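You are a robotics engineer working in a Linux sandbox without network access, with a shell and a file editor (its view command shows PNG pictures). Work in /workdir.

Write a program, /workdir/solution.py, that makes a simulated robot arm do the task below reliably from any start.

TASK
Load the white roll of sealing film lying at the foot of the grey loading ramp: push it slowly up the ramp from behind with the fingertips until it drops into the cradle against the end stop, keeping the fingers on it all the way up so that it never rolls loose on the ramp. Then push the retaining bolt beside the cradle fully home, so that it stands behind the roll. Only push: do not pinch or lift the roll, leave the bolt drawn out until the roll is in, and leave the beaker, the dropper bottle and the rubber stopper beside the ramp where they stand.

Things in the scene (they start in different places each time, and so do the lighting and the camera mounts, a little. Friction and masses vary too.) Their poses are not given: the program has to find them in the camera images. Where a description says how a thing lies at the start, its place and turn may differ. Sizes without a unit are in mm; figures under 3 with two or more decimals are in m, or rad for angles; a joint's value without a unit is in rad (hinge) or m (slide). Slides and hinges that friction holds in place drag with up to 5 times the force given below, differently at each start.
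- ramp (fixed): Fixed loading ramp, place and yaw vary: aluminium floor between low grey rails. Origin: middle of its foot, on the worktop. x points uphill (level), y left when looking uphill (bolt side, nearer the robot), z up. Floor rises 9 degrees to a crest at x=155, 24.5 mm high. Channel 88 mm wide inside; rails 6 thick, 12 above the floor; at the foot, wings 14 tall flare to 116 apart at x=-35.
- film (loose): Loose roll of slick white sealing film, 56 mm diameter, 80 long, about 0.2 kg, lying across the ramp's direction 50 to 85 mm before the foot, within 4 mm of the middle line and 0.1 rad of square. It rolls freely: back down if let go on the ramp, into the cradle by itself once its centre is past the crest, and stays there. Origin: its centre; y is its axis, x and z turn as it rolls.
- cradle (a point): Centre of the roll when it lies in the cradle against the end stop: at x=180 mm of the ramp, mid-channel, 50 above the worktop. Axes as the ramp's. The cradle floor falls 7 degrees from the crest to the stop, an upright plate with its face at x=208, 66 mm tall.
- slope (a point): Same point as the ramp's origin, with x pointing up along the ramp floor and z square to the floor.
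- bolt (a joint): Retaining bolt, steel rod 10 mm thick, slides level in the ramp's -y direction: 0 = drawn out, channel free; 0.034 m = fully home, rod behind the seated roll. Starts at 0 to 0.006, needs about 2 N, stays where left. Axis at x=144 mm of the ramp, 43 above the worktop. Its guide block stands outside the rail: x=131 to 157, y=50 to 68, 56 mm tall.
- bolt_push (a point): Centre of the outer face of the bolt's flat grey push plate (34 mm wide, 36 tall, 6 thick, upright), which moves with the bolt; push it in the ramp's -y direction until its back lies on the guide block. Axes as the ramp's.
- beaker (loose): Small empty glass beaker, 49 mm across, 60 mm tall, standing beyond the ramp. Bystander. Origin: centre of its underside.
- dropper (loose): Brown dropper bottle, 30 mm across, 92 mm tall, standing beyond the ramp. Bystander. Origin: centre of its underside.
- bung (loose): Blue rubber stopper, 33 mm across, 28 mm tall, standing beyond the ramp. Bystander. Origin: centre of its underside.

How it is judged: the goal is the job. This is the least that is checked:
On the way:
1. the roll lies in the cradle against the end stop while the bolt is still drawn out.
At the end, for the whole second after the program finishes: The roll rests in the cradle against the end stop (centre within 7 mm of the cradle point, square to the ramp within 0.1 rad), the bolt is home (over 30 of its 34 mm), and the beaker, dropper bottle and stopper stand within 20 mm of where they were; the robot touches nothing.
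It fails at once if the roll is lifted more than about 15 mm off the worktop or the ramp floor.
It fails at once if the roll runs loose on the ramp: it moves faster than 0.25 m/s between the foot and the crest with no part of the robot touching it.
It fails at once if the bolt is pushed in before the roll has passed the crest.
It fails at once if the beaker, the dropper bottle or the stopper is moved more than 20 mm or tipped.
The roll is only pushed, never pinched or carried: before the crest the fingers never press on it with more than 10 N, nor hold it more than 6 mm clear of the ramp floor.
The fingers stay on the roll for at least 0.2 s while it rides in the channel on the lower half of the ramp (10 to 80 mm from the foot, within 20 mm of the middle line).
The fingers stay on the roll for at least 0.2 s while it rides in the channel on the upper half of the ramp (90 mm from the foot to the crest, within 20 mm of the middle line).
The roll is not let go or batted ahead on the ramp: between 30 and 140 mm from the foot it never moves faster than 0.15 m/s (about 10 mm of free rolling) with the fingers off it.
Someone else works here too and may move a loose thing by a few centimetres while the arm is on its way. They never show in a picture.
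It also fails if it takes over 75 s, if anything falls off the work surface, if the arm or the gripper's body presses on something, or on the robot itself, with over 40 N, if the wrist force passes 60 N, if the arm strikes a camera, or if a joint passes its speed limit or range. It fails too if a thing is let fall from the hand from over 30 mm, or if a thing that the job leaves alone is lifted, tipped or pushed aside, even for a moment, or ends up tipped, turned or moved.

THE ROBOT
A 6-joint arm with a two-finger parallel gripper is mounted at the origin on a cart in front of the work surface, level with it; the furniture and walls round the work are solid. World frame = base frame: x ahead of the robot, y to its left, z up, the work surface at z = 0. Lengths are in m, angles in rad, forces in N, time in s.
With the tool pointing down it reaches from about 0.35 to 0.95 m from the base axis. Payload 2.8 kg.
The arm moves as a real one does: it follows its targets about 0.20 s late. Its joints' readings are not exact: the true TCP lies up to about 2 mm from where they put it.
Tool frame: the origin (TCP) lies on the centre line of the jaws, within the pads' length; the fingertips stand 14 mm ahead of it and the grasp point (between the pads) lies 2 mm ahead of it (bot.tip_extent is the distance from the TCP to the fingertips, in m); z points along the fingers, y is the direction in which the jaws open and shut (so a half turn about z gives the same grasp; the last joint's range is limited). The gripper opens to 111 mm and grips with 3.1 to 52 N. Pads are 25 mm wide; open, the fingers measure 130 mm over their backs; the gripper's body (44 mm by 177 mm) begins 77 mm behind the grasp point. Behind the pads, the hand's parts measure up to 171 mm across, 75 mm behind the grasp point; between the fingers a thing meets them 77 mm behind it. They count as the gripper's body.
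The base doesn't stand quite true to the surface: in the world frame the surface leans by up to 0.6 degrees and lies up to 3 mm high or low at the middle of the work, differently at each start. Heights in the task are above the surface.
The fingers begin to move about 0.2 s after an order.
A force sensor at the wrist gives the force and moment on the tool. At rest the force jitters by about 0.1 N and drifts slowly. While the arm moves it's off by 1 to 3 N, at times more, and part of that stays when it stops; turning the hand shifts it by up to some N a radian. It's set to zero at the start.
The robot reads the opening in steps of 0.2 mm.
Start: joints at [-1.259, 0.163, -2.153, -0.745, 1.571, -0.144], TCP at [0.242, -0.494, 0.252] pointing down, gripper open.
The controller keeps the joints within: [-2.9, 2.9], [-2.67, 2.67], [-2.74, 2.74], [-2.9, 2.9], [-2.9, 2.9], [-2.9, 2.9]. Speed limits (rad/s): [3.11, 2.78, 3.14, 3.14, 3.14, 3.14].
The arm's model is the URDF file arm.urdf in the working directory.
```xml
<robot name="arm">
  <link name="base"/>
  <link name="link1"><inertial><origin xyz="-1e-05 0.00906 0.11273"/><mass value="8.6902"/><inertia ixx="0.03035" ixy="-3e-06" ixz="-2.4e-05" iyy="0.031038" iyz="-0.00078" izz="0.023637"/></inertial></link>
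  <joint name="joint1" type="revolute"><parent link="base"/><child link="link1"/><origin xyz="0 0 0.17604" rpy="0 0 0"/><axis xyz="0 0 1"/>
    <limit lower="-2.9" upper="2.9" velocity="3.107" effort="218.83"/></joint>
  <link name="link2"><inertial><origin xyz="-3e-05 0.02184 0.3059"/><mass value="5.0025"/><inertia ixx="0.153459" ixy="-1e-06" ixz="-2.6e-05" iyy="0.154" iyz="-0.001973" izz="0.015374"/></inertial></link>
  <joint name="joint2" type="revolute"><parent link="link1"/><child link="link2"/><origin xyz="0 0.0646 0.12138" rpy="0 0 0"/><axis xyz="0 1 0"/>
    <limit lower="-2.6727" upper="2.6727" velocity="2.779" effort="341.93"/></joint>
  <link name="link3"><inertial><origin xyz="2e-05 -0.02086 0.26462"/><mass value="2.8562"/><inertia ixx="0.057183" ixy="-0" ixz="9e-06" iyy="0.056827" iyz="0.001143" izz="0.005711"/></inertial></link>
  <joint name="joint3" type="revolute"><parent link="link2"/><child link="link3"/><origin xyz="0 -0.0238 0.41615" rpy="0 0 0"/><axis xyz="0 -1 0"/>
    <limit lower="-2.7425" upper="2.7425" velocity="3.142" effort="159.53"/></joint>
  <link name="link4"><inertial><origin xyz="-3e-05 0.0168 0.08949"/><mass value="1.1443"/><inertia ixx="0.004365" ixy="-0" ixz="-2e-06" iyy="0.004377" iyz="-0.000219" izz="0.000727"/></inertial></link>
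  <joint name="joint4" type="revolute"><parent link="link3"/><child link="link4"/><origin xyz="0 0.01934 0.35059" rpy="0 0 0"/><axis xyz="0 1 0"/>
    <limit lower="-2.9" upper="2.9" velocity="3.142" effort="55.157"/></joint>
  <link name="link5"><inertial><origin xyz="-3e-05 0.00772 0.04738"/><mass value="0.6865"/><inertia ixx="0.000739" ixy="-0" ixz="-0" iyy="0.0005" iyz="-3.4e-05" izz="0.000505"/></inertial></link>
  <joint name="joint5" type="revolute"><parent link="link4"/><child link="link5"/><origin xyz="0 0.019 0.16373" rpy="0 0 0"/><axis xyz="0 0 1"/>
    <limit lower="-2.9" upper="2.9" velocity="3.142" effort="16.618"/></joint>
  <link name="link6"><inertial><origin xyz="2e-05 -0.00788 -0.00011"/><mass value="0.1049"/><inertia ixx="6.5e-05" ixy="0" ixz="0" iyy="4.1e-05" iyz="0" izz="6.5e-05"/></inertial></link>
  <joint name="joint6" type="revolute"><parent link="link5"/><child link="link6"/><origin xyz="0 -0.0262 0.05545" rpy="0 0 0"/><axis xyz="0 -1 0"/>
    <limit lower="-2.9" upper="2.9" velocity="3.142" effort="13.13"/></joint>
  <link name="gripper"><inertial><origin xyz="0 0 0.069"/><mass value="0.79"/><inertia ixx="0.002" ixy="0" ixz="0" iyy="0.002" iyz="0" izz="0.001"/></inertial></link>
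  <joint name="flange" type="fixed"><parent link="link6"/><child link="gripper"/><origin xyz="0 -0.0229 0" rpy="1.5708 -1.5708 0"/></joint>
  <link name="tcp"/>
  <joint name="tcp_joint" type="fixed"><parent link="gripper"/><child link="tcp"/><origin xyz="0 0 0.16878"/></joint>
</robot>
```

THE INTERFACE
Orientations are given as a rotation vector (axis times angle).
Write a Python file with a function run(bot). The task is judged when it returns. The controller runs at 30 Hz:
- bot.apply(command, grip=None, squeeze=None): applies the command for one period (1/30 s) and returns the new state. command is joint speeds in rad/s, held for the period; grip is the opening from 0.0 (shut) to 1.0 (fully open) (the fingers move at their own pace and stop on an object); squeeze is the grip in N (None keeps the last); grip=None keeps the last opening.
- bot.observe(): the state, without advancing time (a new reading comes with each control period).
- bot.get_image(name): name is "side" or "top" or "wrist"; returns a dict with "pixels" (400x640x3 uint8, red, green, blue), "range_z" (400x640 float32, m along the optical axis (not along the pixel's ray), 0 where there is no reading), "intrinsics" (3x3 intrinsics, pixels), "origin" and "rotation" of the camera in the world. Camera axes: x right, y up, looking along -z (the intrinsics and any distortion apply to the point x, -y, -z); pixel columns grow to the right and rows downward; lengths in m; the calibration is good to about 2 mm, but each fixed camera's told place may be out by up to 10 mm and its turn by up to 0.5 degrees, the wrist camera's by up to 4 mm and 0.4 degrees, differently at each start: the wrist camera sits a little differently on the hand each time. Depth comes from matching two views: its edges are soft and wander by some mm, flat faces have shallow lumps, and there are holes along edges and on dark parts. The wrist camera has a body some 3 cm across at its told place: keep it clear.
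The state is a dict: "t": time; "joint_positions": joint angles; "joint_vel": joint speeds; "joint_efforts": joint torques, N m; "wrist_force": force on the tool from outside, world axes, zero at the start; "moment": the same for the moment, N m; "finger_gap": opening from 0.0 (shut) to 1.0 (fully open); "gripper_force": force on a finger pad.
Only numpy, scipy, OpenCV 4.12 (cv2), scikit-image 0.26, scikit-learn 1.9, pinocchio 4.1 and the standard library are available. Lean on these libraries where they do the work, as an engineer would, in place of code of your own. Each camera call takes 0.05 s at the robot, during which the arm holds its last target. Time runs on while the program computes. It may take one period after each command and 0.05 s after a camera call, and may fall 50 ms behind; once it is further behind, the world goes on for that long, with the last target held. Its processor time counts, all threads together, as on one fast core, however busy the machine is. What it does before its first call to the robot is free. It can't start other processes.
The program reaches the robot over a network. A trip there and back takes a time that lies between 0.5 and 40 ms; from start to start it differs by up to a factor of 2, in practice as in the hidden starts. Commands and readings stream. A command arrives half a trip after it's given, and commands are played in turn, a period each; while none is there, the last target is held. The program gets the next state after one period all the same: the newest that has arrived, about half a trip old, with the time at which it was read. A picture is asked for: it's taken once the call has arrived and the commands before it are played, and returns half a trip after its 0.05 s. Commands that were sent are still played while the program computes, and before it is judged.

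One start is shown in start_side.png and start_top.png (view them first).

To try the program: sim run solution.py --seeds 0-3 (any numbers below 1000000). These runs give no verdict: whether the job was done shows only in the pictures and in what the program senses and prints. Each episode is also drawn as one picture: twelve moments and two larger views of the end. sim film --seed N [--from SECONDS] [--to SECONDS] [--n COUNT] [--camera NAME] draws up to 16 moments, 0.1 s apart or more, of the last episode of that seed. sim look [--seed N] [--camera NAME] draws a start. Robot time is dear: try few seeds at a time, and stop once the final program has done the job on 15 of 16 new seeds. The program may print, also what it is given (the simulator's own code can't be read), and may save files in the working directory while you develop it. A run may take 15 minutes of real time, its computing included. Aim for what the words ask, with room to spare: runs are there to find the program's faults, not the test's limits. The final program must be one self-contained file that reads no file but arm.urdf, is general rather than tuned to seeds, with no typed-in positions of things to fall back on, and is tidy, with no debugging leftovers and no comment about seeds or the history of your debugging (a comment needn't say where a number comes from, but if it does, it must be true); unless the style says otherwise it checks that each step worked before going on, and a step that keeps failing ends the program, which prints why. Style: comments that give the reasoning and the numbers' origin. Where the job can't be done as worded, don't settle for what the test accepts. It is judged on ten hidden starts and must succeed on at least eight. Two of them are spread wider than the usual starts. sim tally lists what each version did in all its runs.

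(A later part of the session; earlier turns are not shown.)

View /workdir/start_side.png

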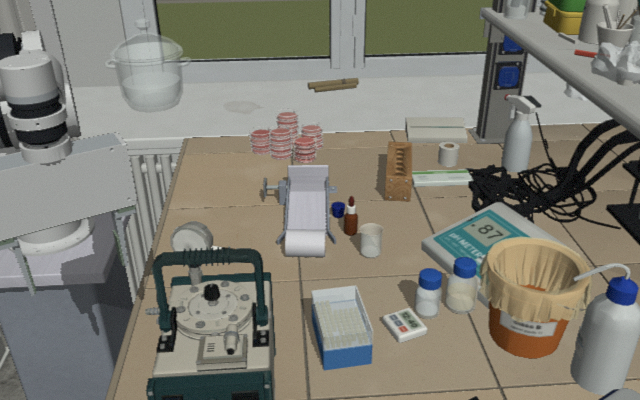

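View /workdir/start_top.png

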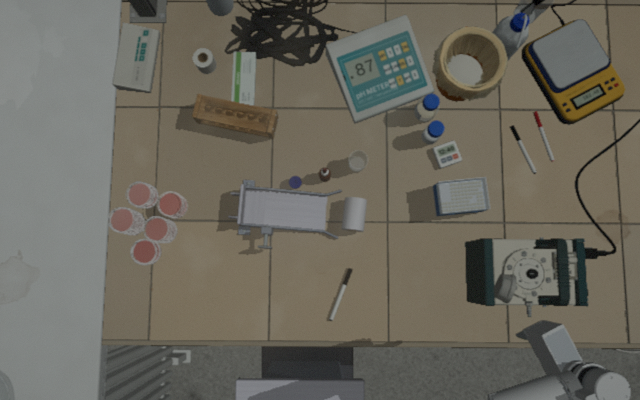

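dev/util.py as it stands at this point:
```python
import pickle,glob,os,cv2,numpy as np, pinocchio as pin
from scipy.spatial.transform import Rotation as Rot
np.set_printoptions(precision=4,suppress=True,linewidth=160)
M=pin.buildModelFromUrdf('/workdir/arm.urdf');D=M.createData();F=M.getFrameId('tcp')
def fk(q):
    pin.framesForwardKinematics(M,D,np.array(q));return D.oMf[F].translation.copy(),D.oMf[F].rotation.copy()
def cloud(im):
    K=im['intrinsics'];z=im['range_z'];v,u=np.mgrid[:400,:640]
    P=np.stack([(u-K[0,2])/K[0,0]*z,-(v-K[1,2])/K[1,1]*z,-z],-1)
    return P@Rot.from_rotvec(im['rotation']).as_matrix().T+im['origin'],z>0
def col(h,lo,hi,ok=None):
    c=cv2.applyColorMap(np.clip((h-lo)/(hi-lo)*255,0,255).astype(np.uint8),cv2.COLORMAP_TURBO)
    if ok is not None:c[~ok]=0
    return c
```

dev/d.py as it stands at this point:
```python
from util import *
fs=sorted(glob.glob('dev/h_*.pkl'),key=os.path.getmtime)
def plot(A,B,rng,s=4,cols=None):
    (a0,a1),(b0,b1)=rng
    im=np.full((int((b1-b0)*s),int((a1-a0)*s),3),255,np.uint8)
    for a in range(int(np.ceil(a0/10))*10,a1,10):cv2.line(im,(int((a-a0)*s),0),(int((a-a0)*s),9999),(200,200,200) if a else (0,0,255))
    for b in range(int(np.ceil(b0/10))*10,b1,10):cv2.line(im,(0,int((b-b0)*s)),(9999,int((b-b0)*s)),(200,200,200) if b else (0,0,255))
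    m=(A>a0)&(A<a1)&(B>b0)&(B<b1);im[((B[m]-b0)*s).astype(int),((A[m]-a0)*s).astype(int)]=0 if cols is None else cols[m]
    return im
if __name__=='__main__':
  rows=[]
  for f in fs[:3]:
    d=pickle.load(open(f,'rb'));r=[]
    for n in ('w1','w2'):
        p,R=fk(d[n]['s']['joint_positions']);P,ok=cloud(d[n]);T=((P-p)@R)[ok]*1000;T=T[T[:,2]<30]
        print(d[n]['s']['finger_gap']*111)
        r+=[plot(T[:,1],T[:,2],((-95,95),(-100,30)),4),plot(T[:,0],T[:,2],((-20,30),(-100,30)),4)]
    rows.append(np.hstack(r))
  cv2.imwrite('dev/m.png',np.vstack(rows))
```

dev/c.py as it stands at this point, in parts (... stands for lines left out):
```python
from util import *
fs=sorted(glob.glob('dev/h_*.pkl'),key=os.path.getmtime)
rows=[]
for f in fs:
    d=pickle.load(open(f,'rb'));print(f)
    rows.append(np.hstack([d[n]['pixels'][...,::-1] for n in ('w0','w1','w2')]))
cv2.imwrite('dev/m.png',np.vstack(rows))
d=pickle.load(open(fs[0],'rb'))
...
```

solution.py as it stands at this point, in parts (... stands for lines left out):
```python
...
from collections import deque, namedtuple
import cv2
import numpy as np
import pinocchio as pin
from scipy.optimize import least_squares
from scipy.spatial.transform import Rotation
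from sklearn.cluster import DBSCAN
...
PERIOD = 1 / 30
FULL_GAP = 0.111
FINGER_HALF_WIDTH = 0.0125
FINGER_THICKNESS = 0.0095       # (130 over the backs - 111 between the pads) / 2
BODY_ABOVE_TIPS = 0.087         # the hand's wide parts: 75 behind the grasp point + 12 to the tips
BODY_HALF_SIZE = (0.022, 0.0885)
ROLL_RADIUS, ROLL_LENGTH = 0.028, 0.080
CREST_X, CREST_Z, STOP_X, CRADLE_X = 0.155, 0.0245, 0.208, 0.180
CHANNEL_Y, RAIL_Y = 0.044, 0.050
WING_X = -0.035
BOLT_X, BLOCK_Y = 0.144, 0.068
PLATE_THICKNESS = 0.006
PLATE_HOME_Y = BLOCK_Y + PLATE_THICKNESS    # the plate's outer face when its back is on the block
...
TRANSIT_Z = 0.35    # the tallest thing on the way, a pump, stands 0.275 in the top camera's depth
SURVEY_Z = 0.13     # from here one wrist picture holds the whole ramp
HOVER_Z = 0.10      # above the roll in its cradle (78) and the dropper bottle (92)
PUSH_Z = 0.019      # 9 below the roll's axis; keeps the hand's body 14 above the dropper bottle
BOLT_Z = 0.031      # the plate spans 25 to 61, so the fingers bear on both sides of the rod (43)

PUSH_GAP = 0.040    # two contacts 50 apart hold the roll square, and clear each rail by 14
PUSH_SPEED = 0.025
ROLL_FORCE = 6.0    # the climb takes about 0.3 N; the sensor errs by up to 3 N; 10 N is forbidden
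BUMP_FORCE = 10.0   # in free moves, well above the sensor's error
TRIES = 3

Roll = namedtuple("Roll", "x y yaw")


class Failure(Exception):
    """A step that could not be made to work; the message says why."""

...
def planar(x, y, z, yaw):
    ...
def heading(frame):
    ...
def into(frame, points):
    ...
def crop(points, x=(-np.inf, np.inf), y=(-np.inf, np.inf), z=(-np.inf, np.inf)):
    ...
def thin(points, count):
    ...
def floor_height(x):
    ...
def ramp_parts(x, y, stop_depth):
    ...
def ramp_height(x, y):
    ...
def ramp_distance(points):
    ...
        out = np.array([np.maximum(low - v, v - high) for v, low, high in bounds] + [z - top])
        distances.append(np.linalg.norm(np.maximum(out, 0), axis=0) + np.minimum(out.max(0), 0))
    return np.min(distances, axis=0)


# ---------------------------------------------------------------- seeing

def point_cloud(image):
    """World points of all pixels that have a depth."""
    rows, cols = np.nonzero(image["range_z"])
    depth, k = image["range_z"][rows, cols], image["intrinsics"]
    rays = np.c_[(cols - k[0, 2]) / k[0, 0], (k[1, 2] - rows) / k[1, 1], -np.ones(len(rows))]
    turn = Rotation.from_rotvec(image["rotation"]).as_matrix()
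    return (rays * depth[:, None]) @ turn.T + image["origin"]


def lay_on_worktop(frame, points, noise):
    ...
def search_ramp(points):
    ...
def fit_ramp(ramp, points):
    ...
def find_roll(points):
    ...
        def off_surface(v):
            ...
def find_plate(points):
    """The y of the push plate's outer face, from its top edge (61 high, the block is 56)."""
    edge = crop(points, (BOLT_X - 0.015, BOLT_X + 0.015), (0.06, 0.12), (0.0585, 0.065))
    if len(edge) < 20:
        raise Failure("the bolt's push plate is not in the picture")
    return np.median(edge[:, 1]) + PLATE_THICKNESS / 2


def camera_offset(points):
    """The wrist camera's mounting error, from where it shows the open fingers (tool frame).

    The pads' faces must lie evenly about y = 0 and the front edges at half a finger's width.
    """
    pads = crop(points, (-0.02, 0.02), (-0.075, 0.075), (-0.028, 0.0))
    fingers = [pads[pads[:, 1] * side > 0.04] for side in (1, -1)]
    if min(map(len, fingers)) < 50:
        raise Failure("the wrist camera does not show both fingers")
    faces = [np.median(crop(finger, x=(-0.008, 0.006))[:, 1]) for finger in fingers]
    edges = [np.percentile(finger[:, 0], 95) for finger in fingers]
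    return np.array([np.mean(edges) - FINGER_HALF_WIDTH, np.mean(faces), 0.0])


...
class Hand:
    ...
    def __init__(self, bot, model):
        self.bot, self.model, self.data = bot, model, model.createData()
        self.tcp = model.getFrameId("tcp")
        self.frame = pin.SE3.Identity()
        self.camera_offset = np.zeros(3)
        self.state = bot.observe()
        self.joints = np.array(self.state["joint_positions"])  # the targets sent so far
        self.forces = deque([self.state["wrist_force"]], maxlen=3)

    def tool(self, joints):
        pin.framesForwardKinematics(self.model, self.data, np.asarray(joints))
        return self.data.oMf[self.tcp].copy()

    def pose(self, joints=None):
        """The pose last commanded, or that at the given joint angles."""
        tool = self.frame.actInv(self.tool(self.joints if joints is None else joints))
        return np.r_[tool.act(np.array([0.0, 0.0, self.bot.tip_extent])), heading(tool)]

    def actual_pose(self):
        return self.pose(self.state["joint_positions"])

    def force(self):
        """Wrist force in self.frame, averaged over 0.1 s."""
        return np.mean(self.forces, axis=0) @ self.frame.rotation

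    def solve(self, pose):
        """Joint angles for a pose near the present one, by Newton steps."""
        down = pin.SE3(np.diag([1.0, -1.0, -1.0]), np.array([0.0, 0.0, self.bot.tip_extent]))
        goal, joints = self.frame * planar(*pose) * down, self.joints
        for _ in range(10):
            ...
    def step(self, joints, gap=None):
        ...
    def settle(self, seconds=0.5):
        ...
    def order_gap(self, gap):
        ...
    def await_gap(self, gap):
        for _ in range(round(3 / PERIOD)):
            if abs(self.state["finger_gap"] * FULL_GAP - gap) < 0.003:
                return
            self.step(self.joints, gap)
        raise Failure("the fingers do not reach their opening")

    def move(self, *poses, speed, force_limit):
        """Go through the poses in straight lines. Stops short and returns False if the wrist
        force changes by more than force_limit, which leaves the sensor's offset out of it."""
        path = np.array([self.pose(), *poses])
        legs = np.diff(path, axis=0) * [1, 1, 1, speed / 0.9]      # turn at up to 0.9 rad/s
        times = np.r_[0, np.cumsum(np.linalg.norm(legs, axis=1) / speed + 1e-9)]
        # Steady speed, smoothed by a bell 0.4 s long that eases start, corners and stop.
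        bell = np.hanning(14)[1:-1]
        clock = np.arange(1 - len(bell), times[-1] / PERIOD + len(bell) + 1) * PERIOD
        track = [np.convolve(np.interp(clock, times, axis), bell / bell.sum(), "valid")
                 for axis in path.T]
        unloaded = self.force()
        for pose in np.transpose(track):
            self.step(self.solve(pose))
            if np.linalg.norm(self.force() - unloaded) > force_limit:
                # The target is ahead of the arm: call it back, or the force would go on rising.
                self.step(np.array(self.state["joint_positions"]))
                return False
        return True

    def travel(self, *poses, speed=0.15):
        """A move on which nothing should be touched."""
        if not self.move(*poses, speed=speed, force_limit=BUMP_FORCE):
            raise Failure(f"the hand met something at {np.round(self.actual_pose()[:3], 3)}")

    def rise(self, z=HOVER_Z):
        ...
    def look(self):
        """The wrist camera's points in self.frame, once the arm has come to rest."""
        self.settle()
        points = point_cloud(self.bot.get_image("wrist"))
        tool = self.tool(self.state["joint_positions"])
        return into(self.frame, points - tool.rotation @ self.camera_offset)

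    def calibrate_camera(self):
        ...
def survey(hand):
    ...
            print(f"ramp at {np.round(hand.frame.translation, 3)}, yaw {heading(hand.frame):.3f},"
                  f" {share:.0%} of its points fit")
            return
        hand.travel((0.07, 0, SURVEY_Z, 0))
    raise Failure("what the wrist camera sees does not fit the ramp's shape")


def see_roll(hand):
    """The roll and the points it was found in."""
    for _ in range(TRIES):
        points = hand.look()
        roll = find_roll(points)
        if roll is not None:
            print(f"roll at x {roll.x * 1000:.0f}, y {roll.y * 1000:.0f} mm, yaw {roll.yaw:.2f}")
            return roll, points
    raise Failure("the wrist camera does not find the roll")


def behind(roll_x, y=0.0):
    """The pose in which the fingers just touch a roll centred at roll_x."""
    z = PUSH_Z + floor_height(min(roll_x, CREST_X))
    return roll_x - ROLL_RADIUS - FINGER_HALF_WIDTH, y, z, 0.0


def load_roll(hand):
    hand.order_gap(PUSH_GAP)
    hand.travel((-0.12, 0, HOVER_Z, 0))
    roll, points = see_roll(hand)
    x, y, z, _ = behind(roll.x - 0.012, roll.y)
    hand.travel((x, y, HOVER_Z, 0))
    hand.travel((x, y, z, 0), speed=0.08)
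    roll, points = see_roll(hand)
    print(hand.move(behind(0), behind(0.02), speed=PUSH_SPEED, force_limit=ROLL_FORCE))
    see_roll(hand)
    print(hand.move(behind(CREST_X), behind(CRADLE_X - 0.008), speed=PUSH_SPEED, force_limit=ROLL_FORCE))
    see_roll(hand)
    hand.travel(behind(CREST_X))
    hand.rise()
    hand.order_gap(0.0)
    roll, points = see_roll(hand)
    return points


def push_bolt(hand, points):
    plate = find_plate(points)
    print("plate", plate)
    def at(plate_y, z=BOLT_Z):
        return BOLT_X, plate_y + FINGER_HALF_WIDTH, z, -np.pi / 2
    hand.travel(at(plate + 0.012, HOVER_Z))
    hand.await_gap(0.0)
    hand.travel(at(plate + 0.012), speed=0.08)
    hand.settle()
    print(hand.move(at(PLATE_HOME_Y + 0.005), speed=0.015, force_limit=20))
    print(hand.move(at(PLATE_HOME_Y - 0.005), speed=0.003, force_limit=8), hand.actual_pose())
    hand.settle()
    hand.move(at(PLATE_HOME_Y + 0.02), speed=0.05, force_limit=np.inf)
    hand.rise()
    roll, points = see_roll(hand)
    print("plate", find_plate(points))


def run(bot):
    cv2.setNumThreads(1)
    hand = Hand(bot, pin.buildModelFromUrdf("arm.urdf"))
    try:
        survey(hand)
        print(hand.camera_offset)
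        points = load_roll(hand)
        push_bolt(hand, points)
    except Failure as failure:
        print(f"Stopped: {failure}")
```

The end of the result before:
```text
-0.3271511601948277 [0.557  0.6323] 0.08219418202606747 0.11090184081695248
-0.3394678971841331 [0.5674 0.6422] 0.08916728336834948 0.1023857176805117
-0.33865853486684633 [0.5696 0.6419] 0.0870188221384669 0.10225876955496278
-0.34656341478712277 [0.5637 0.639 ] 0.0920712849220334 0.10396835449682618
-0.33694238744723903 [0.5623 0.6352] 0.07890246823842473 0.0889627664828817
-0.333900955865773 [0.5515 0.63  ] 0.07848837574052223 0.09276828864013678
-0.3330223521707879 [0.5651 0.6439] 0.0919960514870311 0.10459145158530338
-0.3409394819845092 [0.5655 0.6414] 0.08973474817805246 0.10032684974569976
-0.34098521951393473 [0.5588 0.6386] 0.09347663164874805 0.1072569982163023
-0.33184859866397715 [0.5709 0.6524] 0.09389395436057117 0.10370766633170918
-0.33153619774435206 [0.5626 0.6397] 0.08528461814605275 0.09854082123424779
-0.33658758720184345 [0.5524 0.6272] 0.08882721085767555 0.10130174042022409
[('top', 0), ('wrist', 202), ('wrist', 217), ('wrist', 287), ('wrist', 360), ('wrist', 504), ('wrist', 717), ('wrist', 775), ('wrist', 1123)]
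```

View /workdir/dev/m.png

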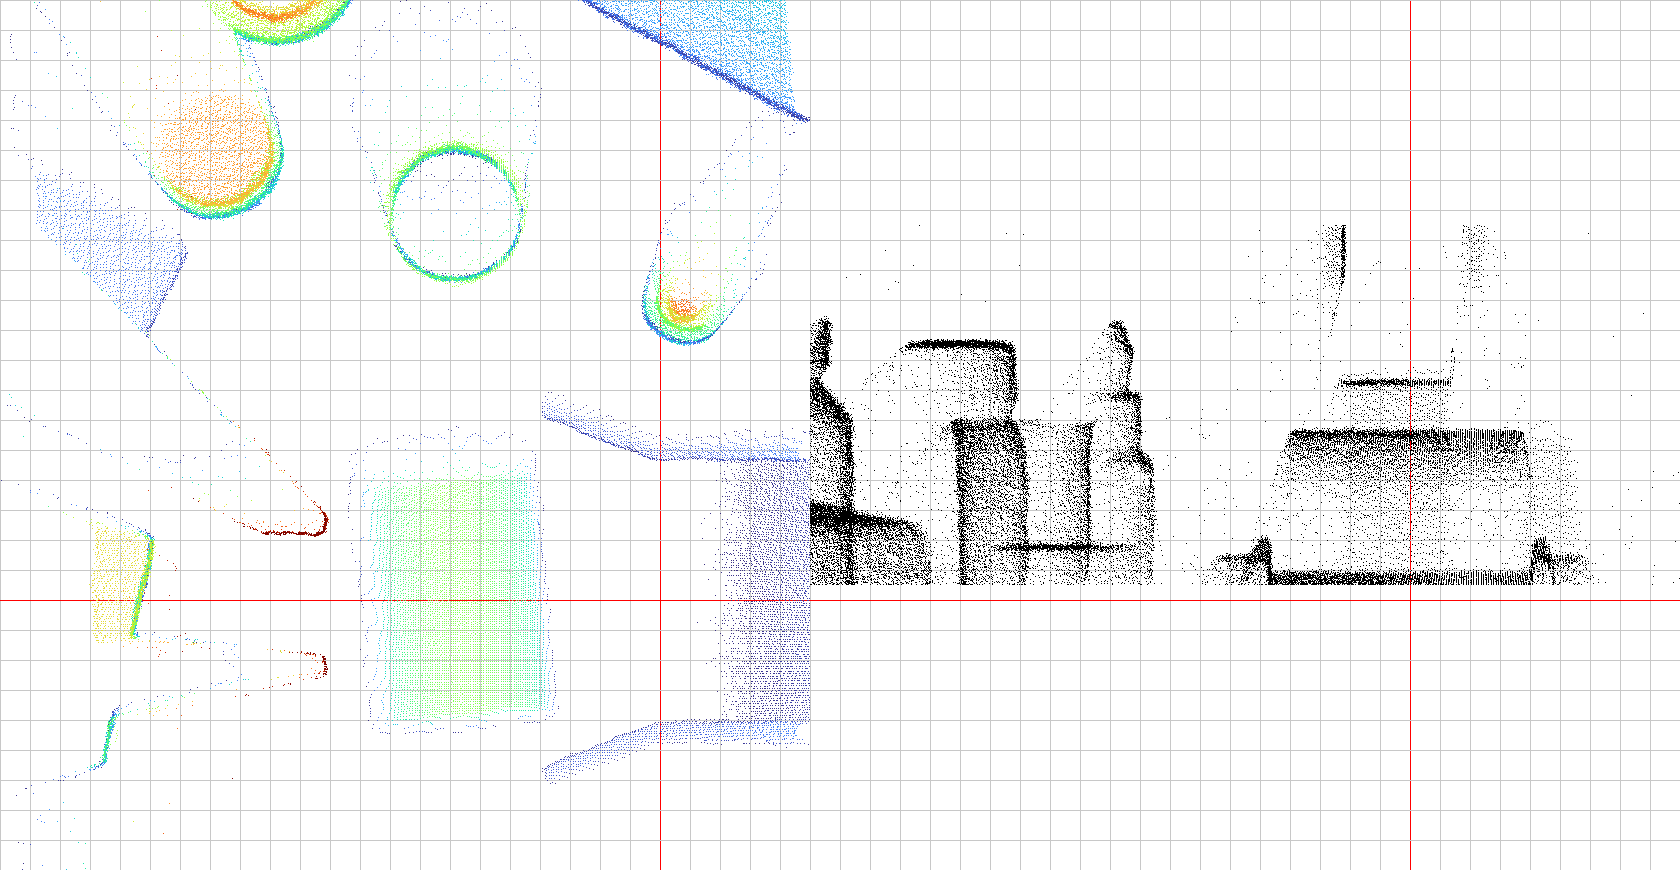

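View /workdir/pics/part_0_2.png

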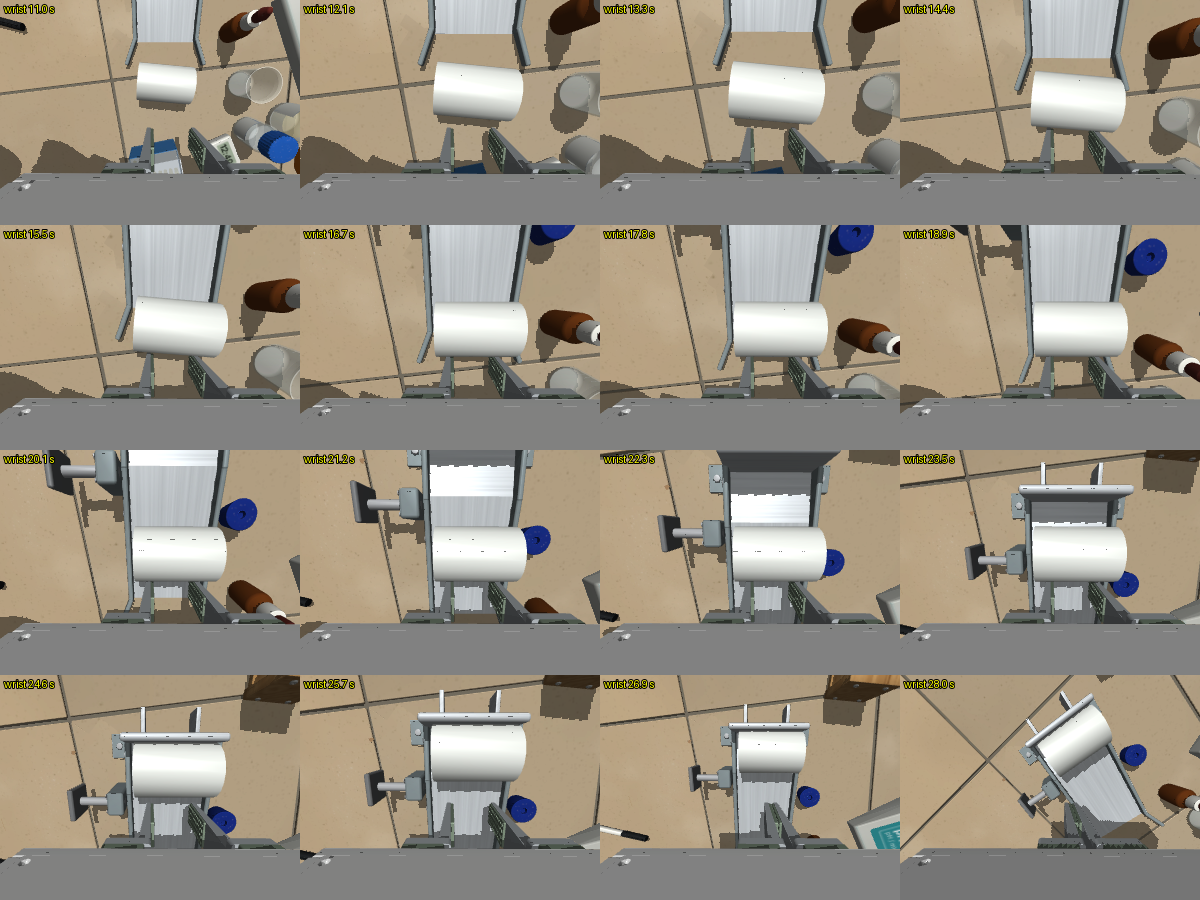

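```bash
cd /workdir; python3 - <<'E'
s=open('solution.py').read()
def rep(a,b):
    global s
    assert s.count(a)==1,a
    s=s.replace(a,b)

rep('''PUSH_SPEED = 0.025
ROLL_FORCE = 6.0    # the climb takes about 0.3 N; the sensor errs by up to 3 N; 10 N is forbidden
BUMP_FORCE = 10.0   # in free moves, well above the sensor's error
TRIES = 3
''','''PUSH_SPEED = 0.025  # if the fingers stopped dead, the roll would coast on only 0.3 mm up the slope
ENTRY_SPEED = 0.018  # slower where the roll may brush a wing
ENTRY_SLACK = 0.010  # off the middle by less, the roll meets the wings (18 to spare) at a glance

ROLL_FORCE = 5.0    # the climb was measured at under 1 N, the sensor errs by up to 3, 10 is too much
BOLT_FORCE = 16.0   # the bolt drags with up to 5 x 2 N, so this much means that it is at its stop
BUMP_FORCE = 10.0   # in free moves: above the sensor's error, also while the hand turns
TRIES = 3
''')

rep('''def camera_offset(points):''','''def has_room(points, roll, pose, gap):
    """Whether the hand, at yaw 0, can come down to this pose and miss all but the roll by 3 mm."""
    points = crop(points, z=(0.005, SURVEY_Z - 0.005))      # neither worktop nor the hand itself
    # Leave out the roll with the smear that its soft edges trail towards the worktop.
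    x, y, _ = into(planar(roll.x, roll.y, 0, roll.yaw), points).T
    points = points[(np.abs(x) > ROLL_RADIUS + 0.006) | (np.abs(y) > ROLL_LENGTH / 2 + 0.012)]
    x, y, z = (points - pose[:3]).T
    margin = 0.003
    finger = ((np.abs(x) < FINGER_HALF_WIDTH + margin) & (z > -margin)
              & (np.abs(np.abs(y) - (gap + FINGER_THICKNESS) / 2) < FINGER_THICKNESS / 2 + margin))
    body = ((np.abs(x) < BODY_HALF_SIZE[0] + margin) & (np.abs(y) < BODY_HALF_SIZE[1] + margin)
            & (z > BODY_ABOVE_TIPS - margin))
    return np.count_nonzero(finger | body) < 20     # a surface gives about a point per square mm


def camera_offset(points):''')

rep('''        self.forces = deque([self.state["wrist_force"]], maxlen=3)
''','''        self.forces = deque([self.state["wrist_force"]], maxlen=3)
        self.force_zero = np.zeros(3)
''')
rep('''    def actual_pose(self):
        return self.pose(self.state["joint_positions"])

    def force(self):
        """Wrist force in self.frame, averaged over 0.1 s."""
        return np.mean(self.forces, axis=0) @ self.frame.rotation
''','''    def tare(self):
        """Take the present force as zero: the sensor's offset wanders as the arm moves."""
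        self.force_zero = np.mean(self.forces, axis=0)

    def force(self):
        """Wrist force in self.frame, averaged over 0.1 s."""
        return (np.mean(self.forces, axis=0) - self.force_zero) @ self.frame.rotation
''')
rep('''    def pose(self, joints=None):
        """The pose last commanded, or that at the given joint angles."""
        tool = self.frame.actInv(self.tool(self.joints if joints is None else joints))
''','''    def pose(self):
        """The pose last commanded."""
        tool = self.frame.actInv(self.tool(self.joints))
''')
rep('''    def move(self, *poses, speed, force_limit):
        """Go through the poses in straight lines. Stops short and returns False if the wrist
        force changes by more than force_limit, which leaves the sensor's offset out of it."""
''','''    def move(self, *poses, speed, force_limit=np.inf, axes=(0, 1, 2)):
        """Go through the poses in straight lines. Stops short and returns False if the wrist
        force along the given axes passes force_limit."""
''')
rep('''        unloaded = self.force()
''','')
rep('np.linalg.norm(self.force() - unloaded) > force_limit','np.linalg.norm(self.force()[list(axes)]) > force_limit')
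rep('''        if not self.move(*poses, speed=speed, force_limit=BUMP_FORCE):
            raise Failure(f"the hand met something at {np.round(self.actual_pose()[:3], 3)}")
''','''        self.tare()
        if not self.move(*poses, speed=speed, force_limit=BUMP_FORCE):
            raise Failure(f"the hand met something at {np.round(self.pose()[:3], 3)}")

    def lower(self, pose):
        """Go over the pose and come straight down to it; if touched, go back up and say False."""
        above = (*pose[:2], HOVER_Z, pose[3])
        self.travel(above)
        self.tare()
        if self.move(pose, speed=0.07, force_limit=ROLL_FORCE):
            return True
        print("the fingers touched something on the way down")
        self.move(above, speed=0.07)
        return False
''')
s=s[:s.index('def see_roll(hand):')]+'''def see_roll(hand):
    """The roll and the points it was found in; the roll is None if it is not in view."""
    for _ in range(2):      # the depth's noise and holes differ from picture to picture
        points = hand.look()
        roll = find_roll(points)
        if roll is not None:
            print(f"roll at x {roll.x * 1000:.0f}, y {roll.y * 1000:.0f} mm, yaw {roll.yaw:.2f}")
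            break
    return roll, points


def drift(roll):
    """How far sideways the roll will run: on the level it keeps its heading up to the foot."""
    return -roll.x * np.tan(roll.yaw)


def lined_up(roll, slack=ENTRY_SLACK):
    """Whether it will run in between the wings, or is between them already."""
    return abs(roll.y + drift(roll)) < slack or roll.x > WING_X / 2


def in_channel(roll, x):
    """Whether it lies square in the channel (4 of play either way) with its centre at x."""
    return (roll is not None and abs(roll.x - x) < 0.004 and abs(roll.y) < 0.006
            and abs(roll.yaw) < 0.06)


def behind(roll_x, y=0.0):
    """The pose in which the fingers just touch a square roll centred at roll_x."""
    z = PUSH_Z + floor_height(min(roll_x, CREST_X))
    return np.array([roll_x - ROLL_RADIUS - FINGER_HALF_WIDTH, y, z, 0.0])


def nudge(hand, roll, points):
    """Slide a roll that would miss the channel along its axis, with one pad on its end face.

    The jaws stay wide open, 31 more than the roll's length, so the other finger never touches it.
    """
    shift = roll.y + 0.7 * drift(roll)      # not all of the drift: the flat pad also squares it
    side = np.sign(shift)
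    end_x = roll.x - side * ROLL_LENGTH / 2 * np.sin(roll.yaw)
    end_y = roll.y + side * ROLL_LENGTH / 2 * np.cos(roll.yaw)
    # The fingertips are 4 higher than for pushing, to pass well over the wings (14).
    touch = np.array([end_x, end_y - side * FULL_GAP / 2, PUSH_Z + 0.004, 0.0])
    outward = np.array([0.0, side, 0.0, 0.0])
    start = touch + outward * (0.006 + FINGER_HALF_WIDTH * abs(np.tan(roll.yaw)))
    if not has_room(points, roll, start, FULL_GAP):
        raise Failure("the roll would miss the ramp, and there is no room for a finger at its end")
    print(f"nudging the roll by {-shift * 1000:.0f} mm")
    if hand.lower(start):
        hand.move(touch - outward * abs(shift), speed=ENTRY_SPEED, force_limit=ROLL_FORCE)
        hand.move(hand.pose() + outward * 0.008, speed=ENTRY_SPEED)
        hand.rise()


def get_behind_roll(hand):
    """Set the fingers down just behind the roll, with the roll lined up with the channel."""
    for _ in range(TRIES + 2):      # two more rounds for nudging
        # From here the open fingers hide nothing from the foot to 190 before it.
        hand.order_gap(FULL_GAP)
        hand.travel((-0.14, 0, SURVEY_Z, 0), speed=0.2)
        hand.await_gap(FULL_GAP)
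        roll, points = see_roll(hand)
        if roll is None:
            continue
        if not lined_up(roll):
            nudge(hand, roll, points)
            continue
        # A skewed roll's nearer end reaches further back. Stand off 12, less if things are close.
        skew = (PUSH_GAP / 2 + FINGER_THICKNESS) * abs(np.tan(roll.yaw))
        starts = [behind(roll.x - skew - standoff, roll.y) for standoff in (0.012, 0.008, 0.004)]
        start = next((pose for pose in starts if has_room(points, roll, pose, PUSH_GAP)), None)
        if start is None:
            raise Failure("there is no room for the fingers behind the roll")
        hand.order_gap(PUSH_GAP)
        hand.await_gap(PUSH_GAP)
        if not hand.lower(start):
            continue
        # Someone may have moved the roll meanwhile, so the last word is a look from down here.
        roll, _ = see_roll(hand)
        if roll is not None and abs(roll.y - start[1]) < 0.008 and lined_up(roll, 1.2 * ENTRY_SLACK):
            return
        hand.rise()
    raise Failure("the roll was not found lying lined up with the ramp")


def climb(hand):
    """Push the roll up the ramp. Returns where it is last seen; the fingers stay behind it."""
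    hand.tare()
    # Pause 20 up the slope, where its weight holds it on the fingers, to see that it ran in true.
    entered = hand.move(behind(0.0), behind(0.02), speed=ENTRY_SPEED, force_limit=ROLL_FORCE)
    roll, _ = see_roll(hand)
    if entered and in_channel(roll, 0.02):
        # Follow it well over the crest, but stop 8 short of pressing it against the stop.
        hand.move(behind(CREST_X), behind(CRADLE_X - 0.008), speed=PUSH_SPEED,
                  force_limit=ROLL_FORCE)
        roll, _ = see_roll(hand)
    return roll


def load_roll(hand):
    """Bring the roll into the cradle, and the hand up above the ramp."""
    for _ in range(TRIES):
        get_behind_roll(hand)
        start = hand.pose()
        roll = climb(hand)
        if roll is not None and roll.x > CREST_X:
            hand.move(hand.pose() - [0.012, 0, 0, 0], speed=0.05)
            hand.rise()
            return
        # Lifting the fingers here would let it run loose, so lead it back down to the level.
        print("the roll did not go up cleanly: leading it back down")
        on_slope = hand.pose()[0] > behind(0.0)[0]
        hand.move(*([behind(0.0)] if on_slope else []), start, speed=PUSH_SPEED)
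        hand.rise()
    raise Failure("the roll does not go up the ramp")


def inspect_cradle(hand):
    """See that the roll lies against the stop; returns the y of the bolt's plate."""
    for _ in range(TRIES):      # it may still be rocking
        roll, points = see_roll(hand)
        if in_channel(roll, CRADLE_X):
            return find_plate(points)
    raise Failure("the roll is not seen lying in the cradle against the stop")


def at_plate(plate_y, z=BOLT_Z):
    """The pose in which the fingers, turned to face the ramp, touch the plate's outer face."""
    return BOLT_X, plate_y + FINGER_HALF_WIDTH, z, -np.pi / 2


def push_bolt(hand):
    """Push the bolt to its stop with the shut fingers, once the roll is seen to be in."""
    hand.order_gap(0.0)
    plate_y = inspect_cradle(hand)
    hand.await_gap(0.0)
    for _ in range(TRIES):
        if not hand.lower(at_plate(plate_y + 0.012)):
            plate_y = find_plate(hand.look())
            continue
        hand.settle(0.3)
        hand.tare()
        # The arm is stiff and 0.2 s late, so creep the last 4 until the stop is felt. Only the
        # force along the bolt counts: the pads' friction adds as much again across it.
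        guard = dict(force_limit=BOLT_FORCE, axes=[1])
        if hand.move(at_plate(PLATE_HOME_Y + 0.004), speed=0.015, **guard):
            hand.move(at_plate(PLATE_HOME_Y - 0.006), speed=0.003, **guard)
        hand.move(hand.pose() + [0, 0.012, 0, 0], speed=0.05)
        hand.rise()
        hand.travel(at_plate(0.055, HOVER_Z))       # roll and plate both in the picture
        plate_y = inspect_cradle(hand)
        print(f"the plate is seen {(plate_y - PLATE_HOME_Y) * 1000:.1f} mm from home")
        if plate_y < PLATE_HOME_Y + 0.002:          # it is measured to about 1
            return
    raise Failure("the bolt does not go home")


def run(bot):
    cv2.setNumThreads(1)    # all threads' time counts, so more of them gain nothing
    hand = Hand(bot, pin.buildModelFromUrdf("arm.urdf"))
    try:
        survey(hand)
        load_roll(hand)
        push_bolt(hand)
        print("Done: the roll is in the cradle and the bolt is home.")
    except Failure as failure:
        print(f"Stopped: {failure}")
'''
open('solution.py','w').write(s)
E
cat > dev/shove.py <<'E'

# ---- dev: displace the roll before the job
_survey=survey
def survey(hand):
    _survey(hand)
    key=int(round(hand.frame.translation[0]*1000))
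    dx,dy,dyaw=min(CASES.items(),key=lambda kv:abs(kv[0]-key))[1]
    hand.travel((-0.14,0,HOVER_Z,0),speed=.25);r,_=see_roll(hand)
    hand.travel((r.x,r.y,HOVER_Z,r.yaw),(r.x,r.y,.02,r.yaw))
    hand.bot.apply(np.zeros(6),grip=0.6,squeeze=3.1);hand.settle(.8)
    hand.move((dx,dy,.02,dyaw),speed=.06);hand.settle(.3)
    hand.order_gap(.095);hand.settle(.5);hand.rise();hand.bot.apply(np.zeros(6),squeeze=20)
    print('shoved',dx,dy,dyaw,'t',hand.state['t'])
E
(cat solution.py; echo 'CASES={627:(-.085,-.035,0.),596:(-.075,.035,.25),640:(-.105,.01,-.3),558:(-.08,-.03,.2)}'; cat dev/shove.py dev/rec.py) > dev/t3.py; sim run dev/t3.py --seeds 0-3
```

```text
seed 0: ran (26.68 s, 0.85 s of it while the program computed)
  peaks (forces smoothed over 0.04 s; joint_speed as a share of its limit): {'wrist_N': 3.93, 'joint_speed': 0.22}
  printed:
    ramp at [ 0.627 -0.102  0.003], yaw 1.421, 94% of its points fit
    roll at x -57, y 2 mm, yaw 0.04
    shoved -0.085 -0.035 0.0 t 15.55
    roll at x -85, y -35 mm, yaw 0.00
    nudging the roll by 35 mm
    roll at x -86, y -0 mm, yaw 0.00
    Stopped: there is no room for the fingers behind the roll
    tag 453167 t 25.3333
seed 1: ran (27.52 s, 0.55 s of it while the program computed)
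  peaks (forces smoothed over 0.04 s; joint_speed as a share of its limit): {'wrist_N': 3.51, 'joint_speed': 0.26}
  printed:
    ramp at [ 0.596 -0.11   0.002], yaw 1.746, 94% of its points fit
    roll at x -74, y -2 mm, yaw -0.02
    shoved -0.075 0.035 0.25 t 15.35
    roll at x -75, y 34 mm, yaw 0.25
    nudging the roll by -48 mm
    roll at x -79, y -16 mm, yaw 0.12
    Stopped: there is no room for the fingers behind the roll
    tag 459026 t 26.175
seed 2: ran (18.52 s, 1.09 s of it while the program computed)
  peaks (forces smoothed over 0.04 s; joint_speed as a share of its limit): {'wrist_N': 4.25, 'joint_speed': 0.23}
  printed:
    ramp at [ 0.64  -0.171 -0.001], yaw 1.442, 94% of its points fit
    roll at x -64, y 0 mm, yaw -0.09
    shoved -0.105 0.01 -0.3 t 15.675
    roll at x -104, y 8 mm, yaw -0.30
    Stopped: the roll would miss the ramp, and there is no room for a finger at its end
    tag 435086 t 17.1083
seed 3: ran (25.43 s, 0.46 s of it while the program computed)
  peaks (forces smoothed over 0.04 s; joint_speed as a share of its limit): {'wrist_N': 3.38, 'joint_speed': 0.27}
  printed:
    ramp at [ 0.558 -0.068 -0.002], yaw 1.615, 94% of its points fit
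    roll at x -82, y -2 mm, yaw -0.07
    shoved -0.08 -0.03 0.2 t 14.8583
    roll at x -81, y -30 mm, yaw 0.20
    nudging the roll by 19 mm
    roll at x -78, y -11 mm, yaw 0.04
    Stopped: there is no room for the fingers behind the roll
    tag 438565 t 24.075
seed 0 drawn, picture: /workdir/pics/film_24_0.png
seed 1 drawn, picture: /workdir/pics/film_24_1.png
seed 2 drawn, picture: /workdir/pics/film_24_2.png
seed 3 drawn, picture: /workdir/pics/film_24_3.png
4 run
```

```bash
cd /workdir; cat > dev/g.py <<'E'
from util import *
import sys;sys.path.insert(0,'/workdir')
import solution as S
from d import plot
rows=[]
for tag in ('453167','435086'):
    d=pickle.load(open('dev/r_%s.pkl'%tag,'rb'));T=pin.SE3(d['frame'])
    im=d['ims'][-1][2];r=[]
    for filt in (0,1):
        im=dict(im)
        if filt:
            z=im['range_z'];hi=cv2.dilate(z,np.ones((3,3)));lo=cv2.erode(np.where(z>0,z,9).astype(np.float32),np.ones((3,3)))
            im['range_z']=np.where(hi-lo<.012,z,0)
        p=S.into(T,S.point_cloud(im))*1000;p=p[(p[:,2]>5)&(p[:,2]<125)]
        c=col(p[:,2][:,None],0,120)[:,0]
        r.append(plot(p[:,0],p[:,1],((-240,50),(-180,110)),3,c))
    rows.append(np.hstack(r))
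cv2.imwrite('dev/m.png',cv2.erode(np.vstack(rows),np.ones((2,2))))
E
python3 dev/g.py
```

View /workdir/dev/m.png

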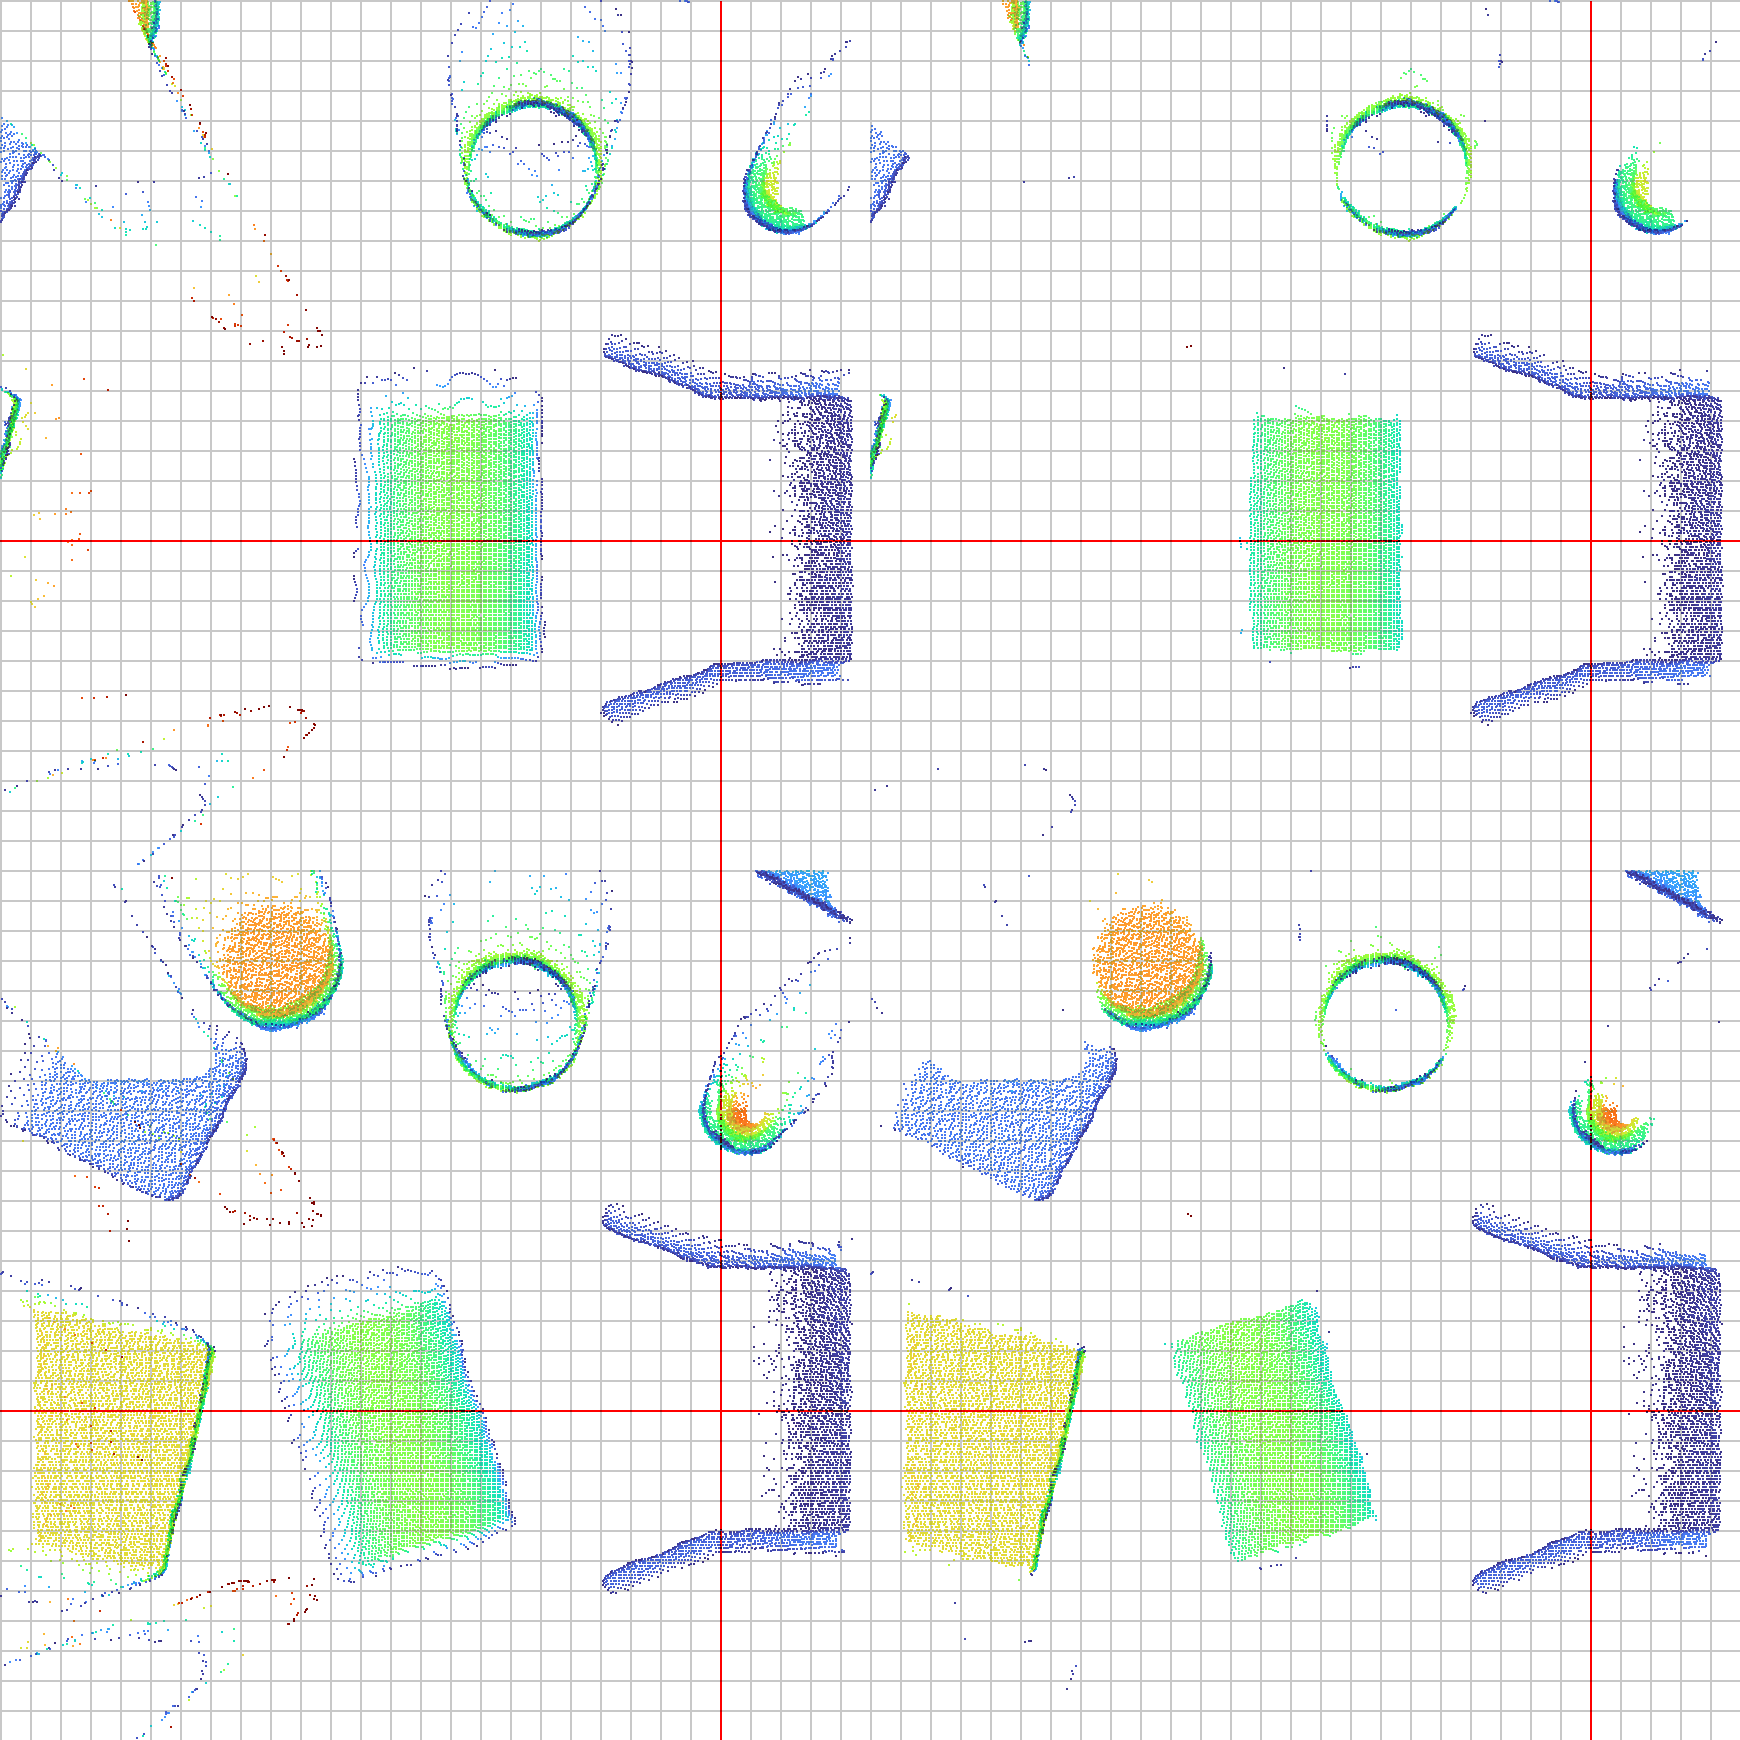

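```bash
cd /workdir; python3 - <<'E'
s=open('solution.py').read()
def rep(a,b):
    global s
    assert s.count(a)==1,a
    s=s.replace(a,b)
rep('''def point_cloud(image):
    """World points of all pixels that have a depth."""
    rows, cols = np.nonzero(image["range_z"])
    depth, k = image["range_z"][rows, cols], image["intrinsics"]
''','''def point_cloud(image, max_jump=np.inf):
    """World points of the pixels with a depth, less those where it jumps by more than max_jump
    within 3 by 3 pixels: soft edges put these in mid-air, between a thing and its background."""
    depth, k, box = image["range_z"], image["intrinsics"], np.ones((3, 3), np.uint8)
    jump = cv2.dilate(depth, box) - cv2.erode(np.where(depth > 0, depth, depth.max()), box)
    rows, cols = np.nonzero((depth > 0) & (jump < max_jump))
''')
rep("(rays * depth[:, None])","(rays * depth[rows, cols, None])")
rep('''point_cloud(self.bot.get_image("wrist"))''','''point_cloud(self.bot.get_image("wrist"), max_jump=0.012)''')
rep('''    # Leave out the roll with the smear that its soft edges trail towards the worktop.
    x, y, _ = into(planar(roll.x, roll.y, 0, roll.yaw), points).T
    points = points[(np.abs(x) > ROLL_RADIUS + 0.006) | (np.abs(y) > ROLL_LENGTH / 2 + 0.012)]
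    x, y, z = (points - pose[:3]).T
    margin = 0.003
''','''    margin = 0.003
    x, y, _ = np.abs(into(planar(roll.x, roll.y, 0, roll.yaw), points)).T
    others = points[(x > ROLL_RADIUS + 2 * margin) | (y > ROLL_LENGTH / 2 + 2 * margin)]
    x, y, z = (others - pose[:3]).T
''')
a=s.index('def nudge(');b=s.index('def get_behind_roll')
s=s[:a]+'''def nudge(hand, roll, points, shift, forward=0.0):
    """Slide the roll by shift along y with one pad on its end face, which also squares it.
    As it rolls freely, the pad's friction is enough to take it forward at the same time.

    The jaws stay wide open, 31 more than the roll's length, so the other finger never touches it.
    """
    side = -np.sign(shift)
    end_x = roll.x - side * ROLL_LENGTH / 2 * np.sin(roll.yaw)
    end_y = roll.y + side * ROLL_LENGTH / 2 * np.cos(roll.yaw)
    # The fingertips are 4 higher than for pushing, to pass well over the wings (14).
    touch = np.array([end_x, end_y - side * FULL_GAP / 2, PUSH_Z + 0.004, 0.0])
    outward = np.array([0.0, side, 0.0, 0.0])
    start = touch + outward * (0.006 + FINGER_HALF_WIDTH * abs(np.tan(roll.yaw)))
    if not has_room(points, roll, start, FULL_GAP):
        raise Failure("the roll needs a nudge, but there is no room for the fingers at its ends")
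    print(f"nudging the roll {shift * 1000:.0f} mm sideways and {forward * 1000:.0f} mm forward")
    if hand.lower(start):
        hand.move(touch, touch + [forward, shift, 0, 0], speed=ENTRY_SPEED, force_limit=ROLL_FORCE)
        hand.move(hand.pose() + outward * 0.008, speed=ENTRY_SPEED)
        hand.rise()


def centring_shift(roll):
    """The nudge that lines the roll up. The pad takes out some 0.15 rad of skew as it pushes, so
    less than half of the drift needs allowing for; but go at least half-way, and at least 8."""
    miss = roll.y + drift(roll)
    side = np.copysign(1.0, miss)
    return -side * max(side * (roll.y + 0.4 * drift(roll)), abs(miss) / 2, 0.008)


def push_start(roll, points):
    """A free pose just behind the roll, or None. Stands off by 12, less if things are close."""
    skew = (PUSH_GAP / 2 + FINGER_THICKNESS) * abs(np.tan(roll.yaw))    # one end lies further back
    poses = [behind(roll.x - skew - standoff, roll.y) for standoff in (0.012, 0.008, 0.004)]
    return next((pose for pose in poses if has_room(points, roll, pose, PUSH_GAP)), None)


'''+s[b:]
a=s.index('        if not lined_up(roll):');b=s.index('        hand.order_gap(PUSH_GAP)')
s=s[:a]+'''        start = push_start(roll, points)
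        if start is None or not lined_up(roll):
            # Where something stands too close behind it, 20 forward makes room for the fingers.
            nudge(hand, roll, points, centring_shift(roll), forward=0.02 if start is None else 0.0)
            continue
'''+s[b:]
open('solution.py','w').write(s)
E
cat > dev/h.py <<'E'
from util import *
import sys;sys.path.insert(0,'/workdir')
import solution as S
rng=np.random.default_rng(0)
for f in sorted(glob.glob('dev/h_*.pkl'),key=os.path.getmtime):
    d=pickle.load(open(f,'rb'));b=d['b'];n='w1'
    P=S.point_cloud(d[n],.012);p,R=fk(d[n]['s']['joint_positions']);o=S.camera_offset((P-p)@R);P=P-R@o;print(o*1000)
    for k in range(4):
        e=rng.uniform(-1,1,3)*[.02,.02,.06]*(k>0)
        T,fr=S.fit_ramp(S.planar(b[1]+e[0],b[2]+e[1],0,b[3]+e[2]),P)
        print(n,T.translation,pin.rpy.matrixToRpy(T.rotation),'%.2f'%fr)
    p=S.into(T,P);print(S.find_plate(p),len(S.crop(p,(.129,.159),(.06,.12),(.0585,.065))))
for tag in ('453167','459026','435086','438565'):
    d=pickle.load(open('dev/r_%s.pkl'%tag,'rb'));T=pin.SE3(d['frame'])
    n,i,im=d['ims'][-1];R=fk(d['log'][i-1][1]['joint_positions'])[1]
    p=S.into(T,S.point_cloud(im,.012)-R@d['off']);r=S.find_roll(p);print(r,S.push_start(r,p),S.centring_shift(r))
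E
OMP_NUM_THREADS=1 python3 dev/h.py
```

```text
[-3.2315  1.3028  0.    ]
w1 [ 0.6401 -0.1711 -0.001 ] [-0.0052 -0.0078  1.4407] 0.96
w1 [ 0.6403 -0.1712 -0.001 ] [-0.0053 -0.0078  1.4421] 0.96
w1 [ 0.6403 -0.1712 -0.001 ] [-0.0052 -0.0078  1.442 ] 0.96
w1 [ 0.6403 -0.1711 -0.001 ] [-0.0051 -0.0078  1.4415] 0.96
0.10415935702098486 196
[-1.8789 -2.0321  0.    ]
w1 [ 0.5962 -0.1097  0.0019] [0.008  0.0006 1.7444] 0.96
w1 [ 0.5962 -0.1097  0.0019] [0.0079 0.0006 1.7451] 0.96
w1 [ 0.596  -0.1098  0.0019] [0.0079 0.0006 1.7441] 0.96
w1 [ 0.5962 -0.1097  0.0019] [0.0079 0.0005 1.7451] 0.96
0.10190206813698843 224
[-0.4002  0.9956  0.    ]
w1 [ 0.558  -0.0682 -0.0019] [-0.0087 -0.001   1.6161] 0.94
w1 [ 0.5578 -0.0682 -0.0019] [-0.0086 -0.001   1.6151] 0.94
w1 [ 0.5576 -0.0683 -0.0019] [-0.0087 -0.0009  1.6143] 0.94
w1 [ 0.5578 -0.0682 -0.0019] [-0.0087 -0.001   1.615 ] 0.94
0.10711762238169004 237
[-2.5725  2.0649  0.    ]
w1 [ 0.6275 -0.1026  0.0033] [ 0.0053 -0.0042  1.4223] 0.95
w1 [ 0.6274 -0.1026  0.0033] [ 0.0052 -0.0043  1.4214] 0.96
w1 [ 0.6274 -0.1025  0.0033] [ 0.0053 -0.0042  1.4212] 0.96
w1 [ 0.6274 -0.1026  0.0033] [ 0.0053 -0.0041  1.4215] 0.95
0.10629751596054614 253
Roll(x=np.float64(-0.08624369264013232), y=np.float64(-8.770546063341631e-05), yaw=np.float64(0.001053286256678271)) [-0.1388 -0.0001  0.019   0.    ] -0.008
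Roll(x=np.float64(-0.07861921064965126), y=np.float64(-0.01612166411912563), yaw=np.float64(0.12162341332719584)) [-0.1347 -0.0161  0.019   0.    ] 0.01227791814532378
Roll(x=np.float64(-0.10424359267438747), y=np.float64(0.00832116398647587), yaw=np.float64(-0.2976833657246529)) None 0.011830372211283075
Roll(x=np.float64(-0.07792721804676646), y=np.float64(-0.01121524537435096), yaw=np.float64(0.03690277661214719)) [-0.1315 -0.0112  0.019   0.    ] 0.010064430640190712
```

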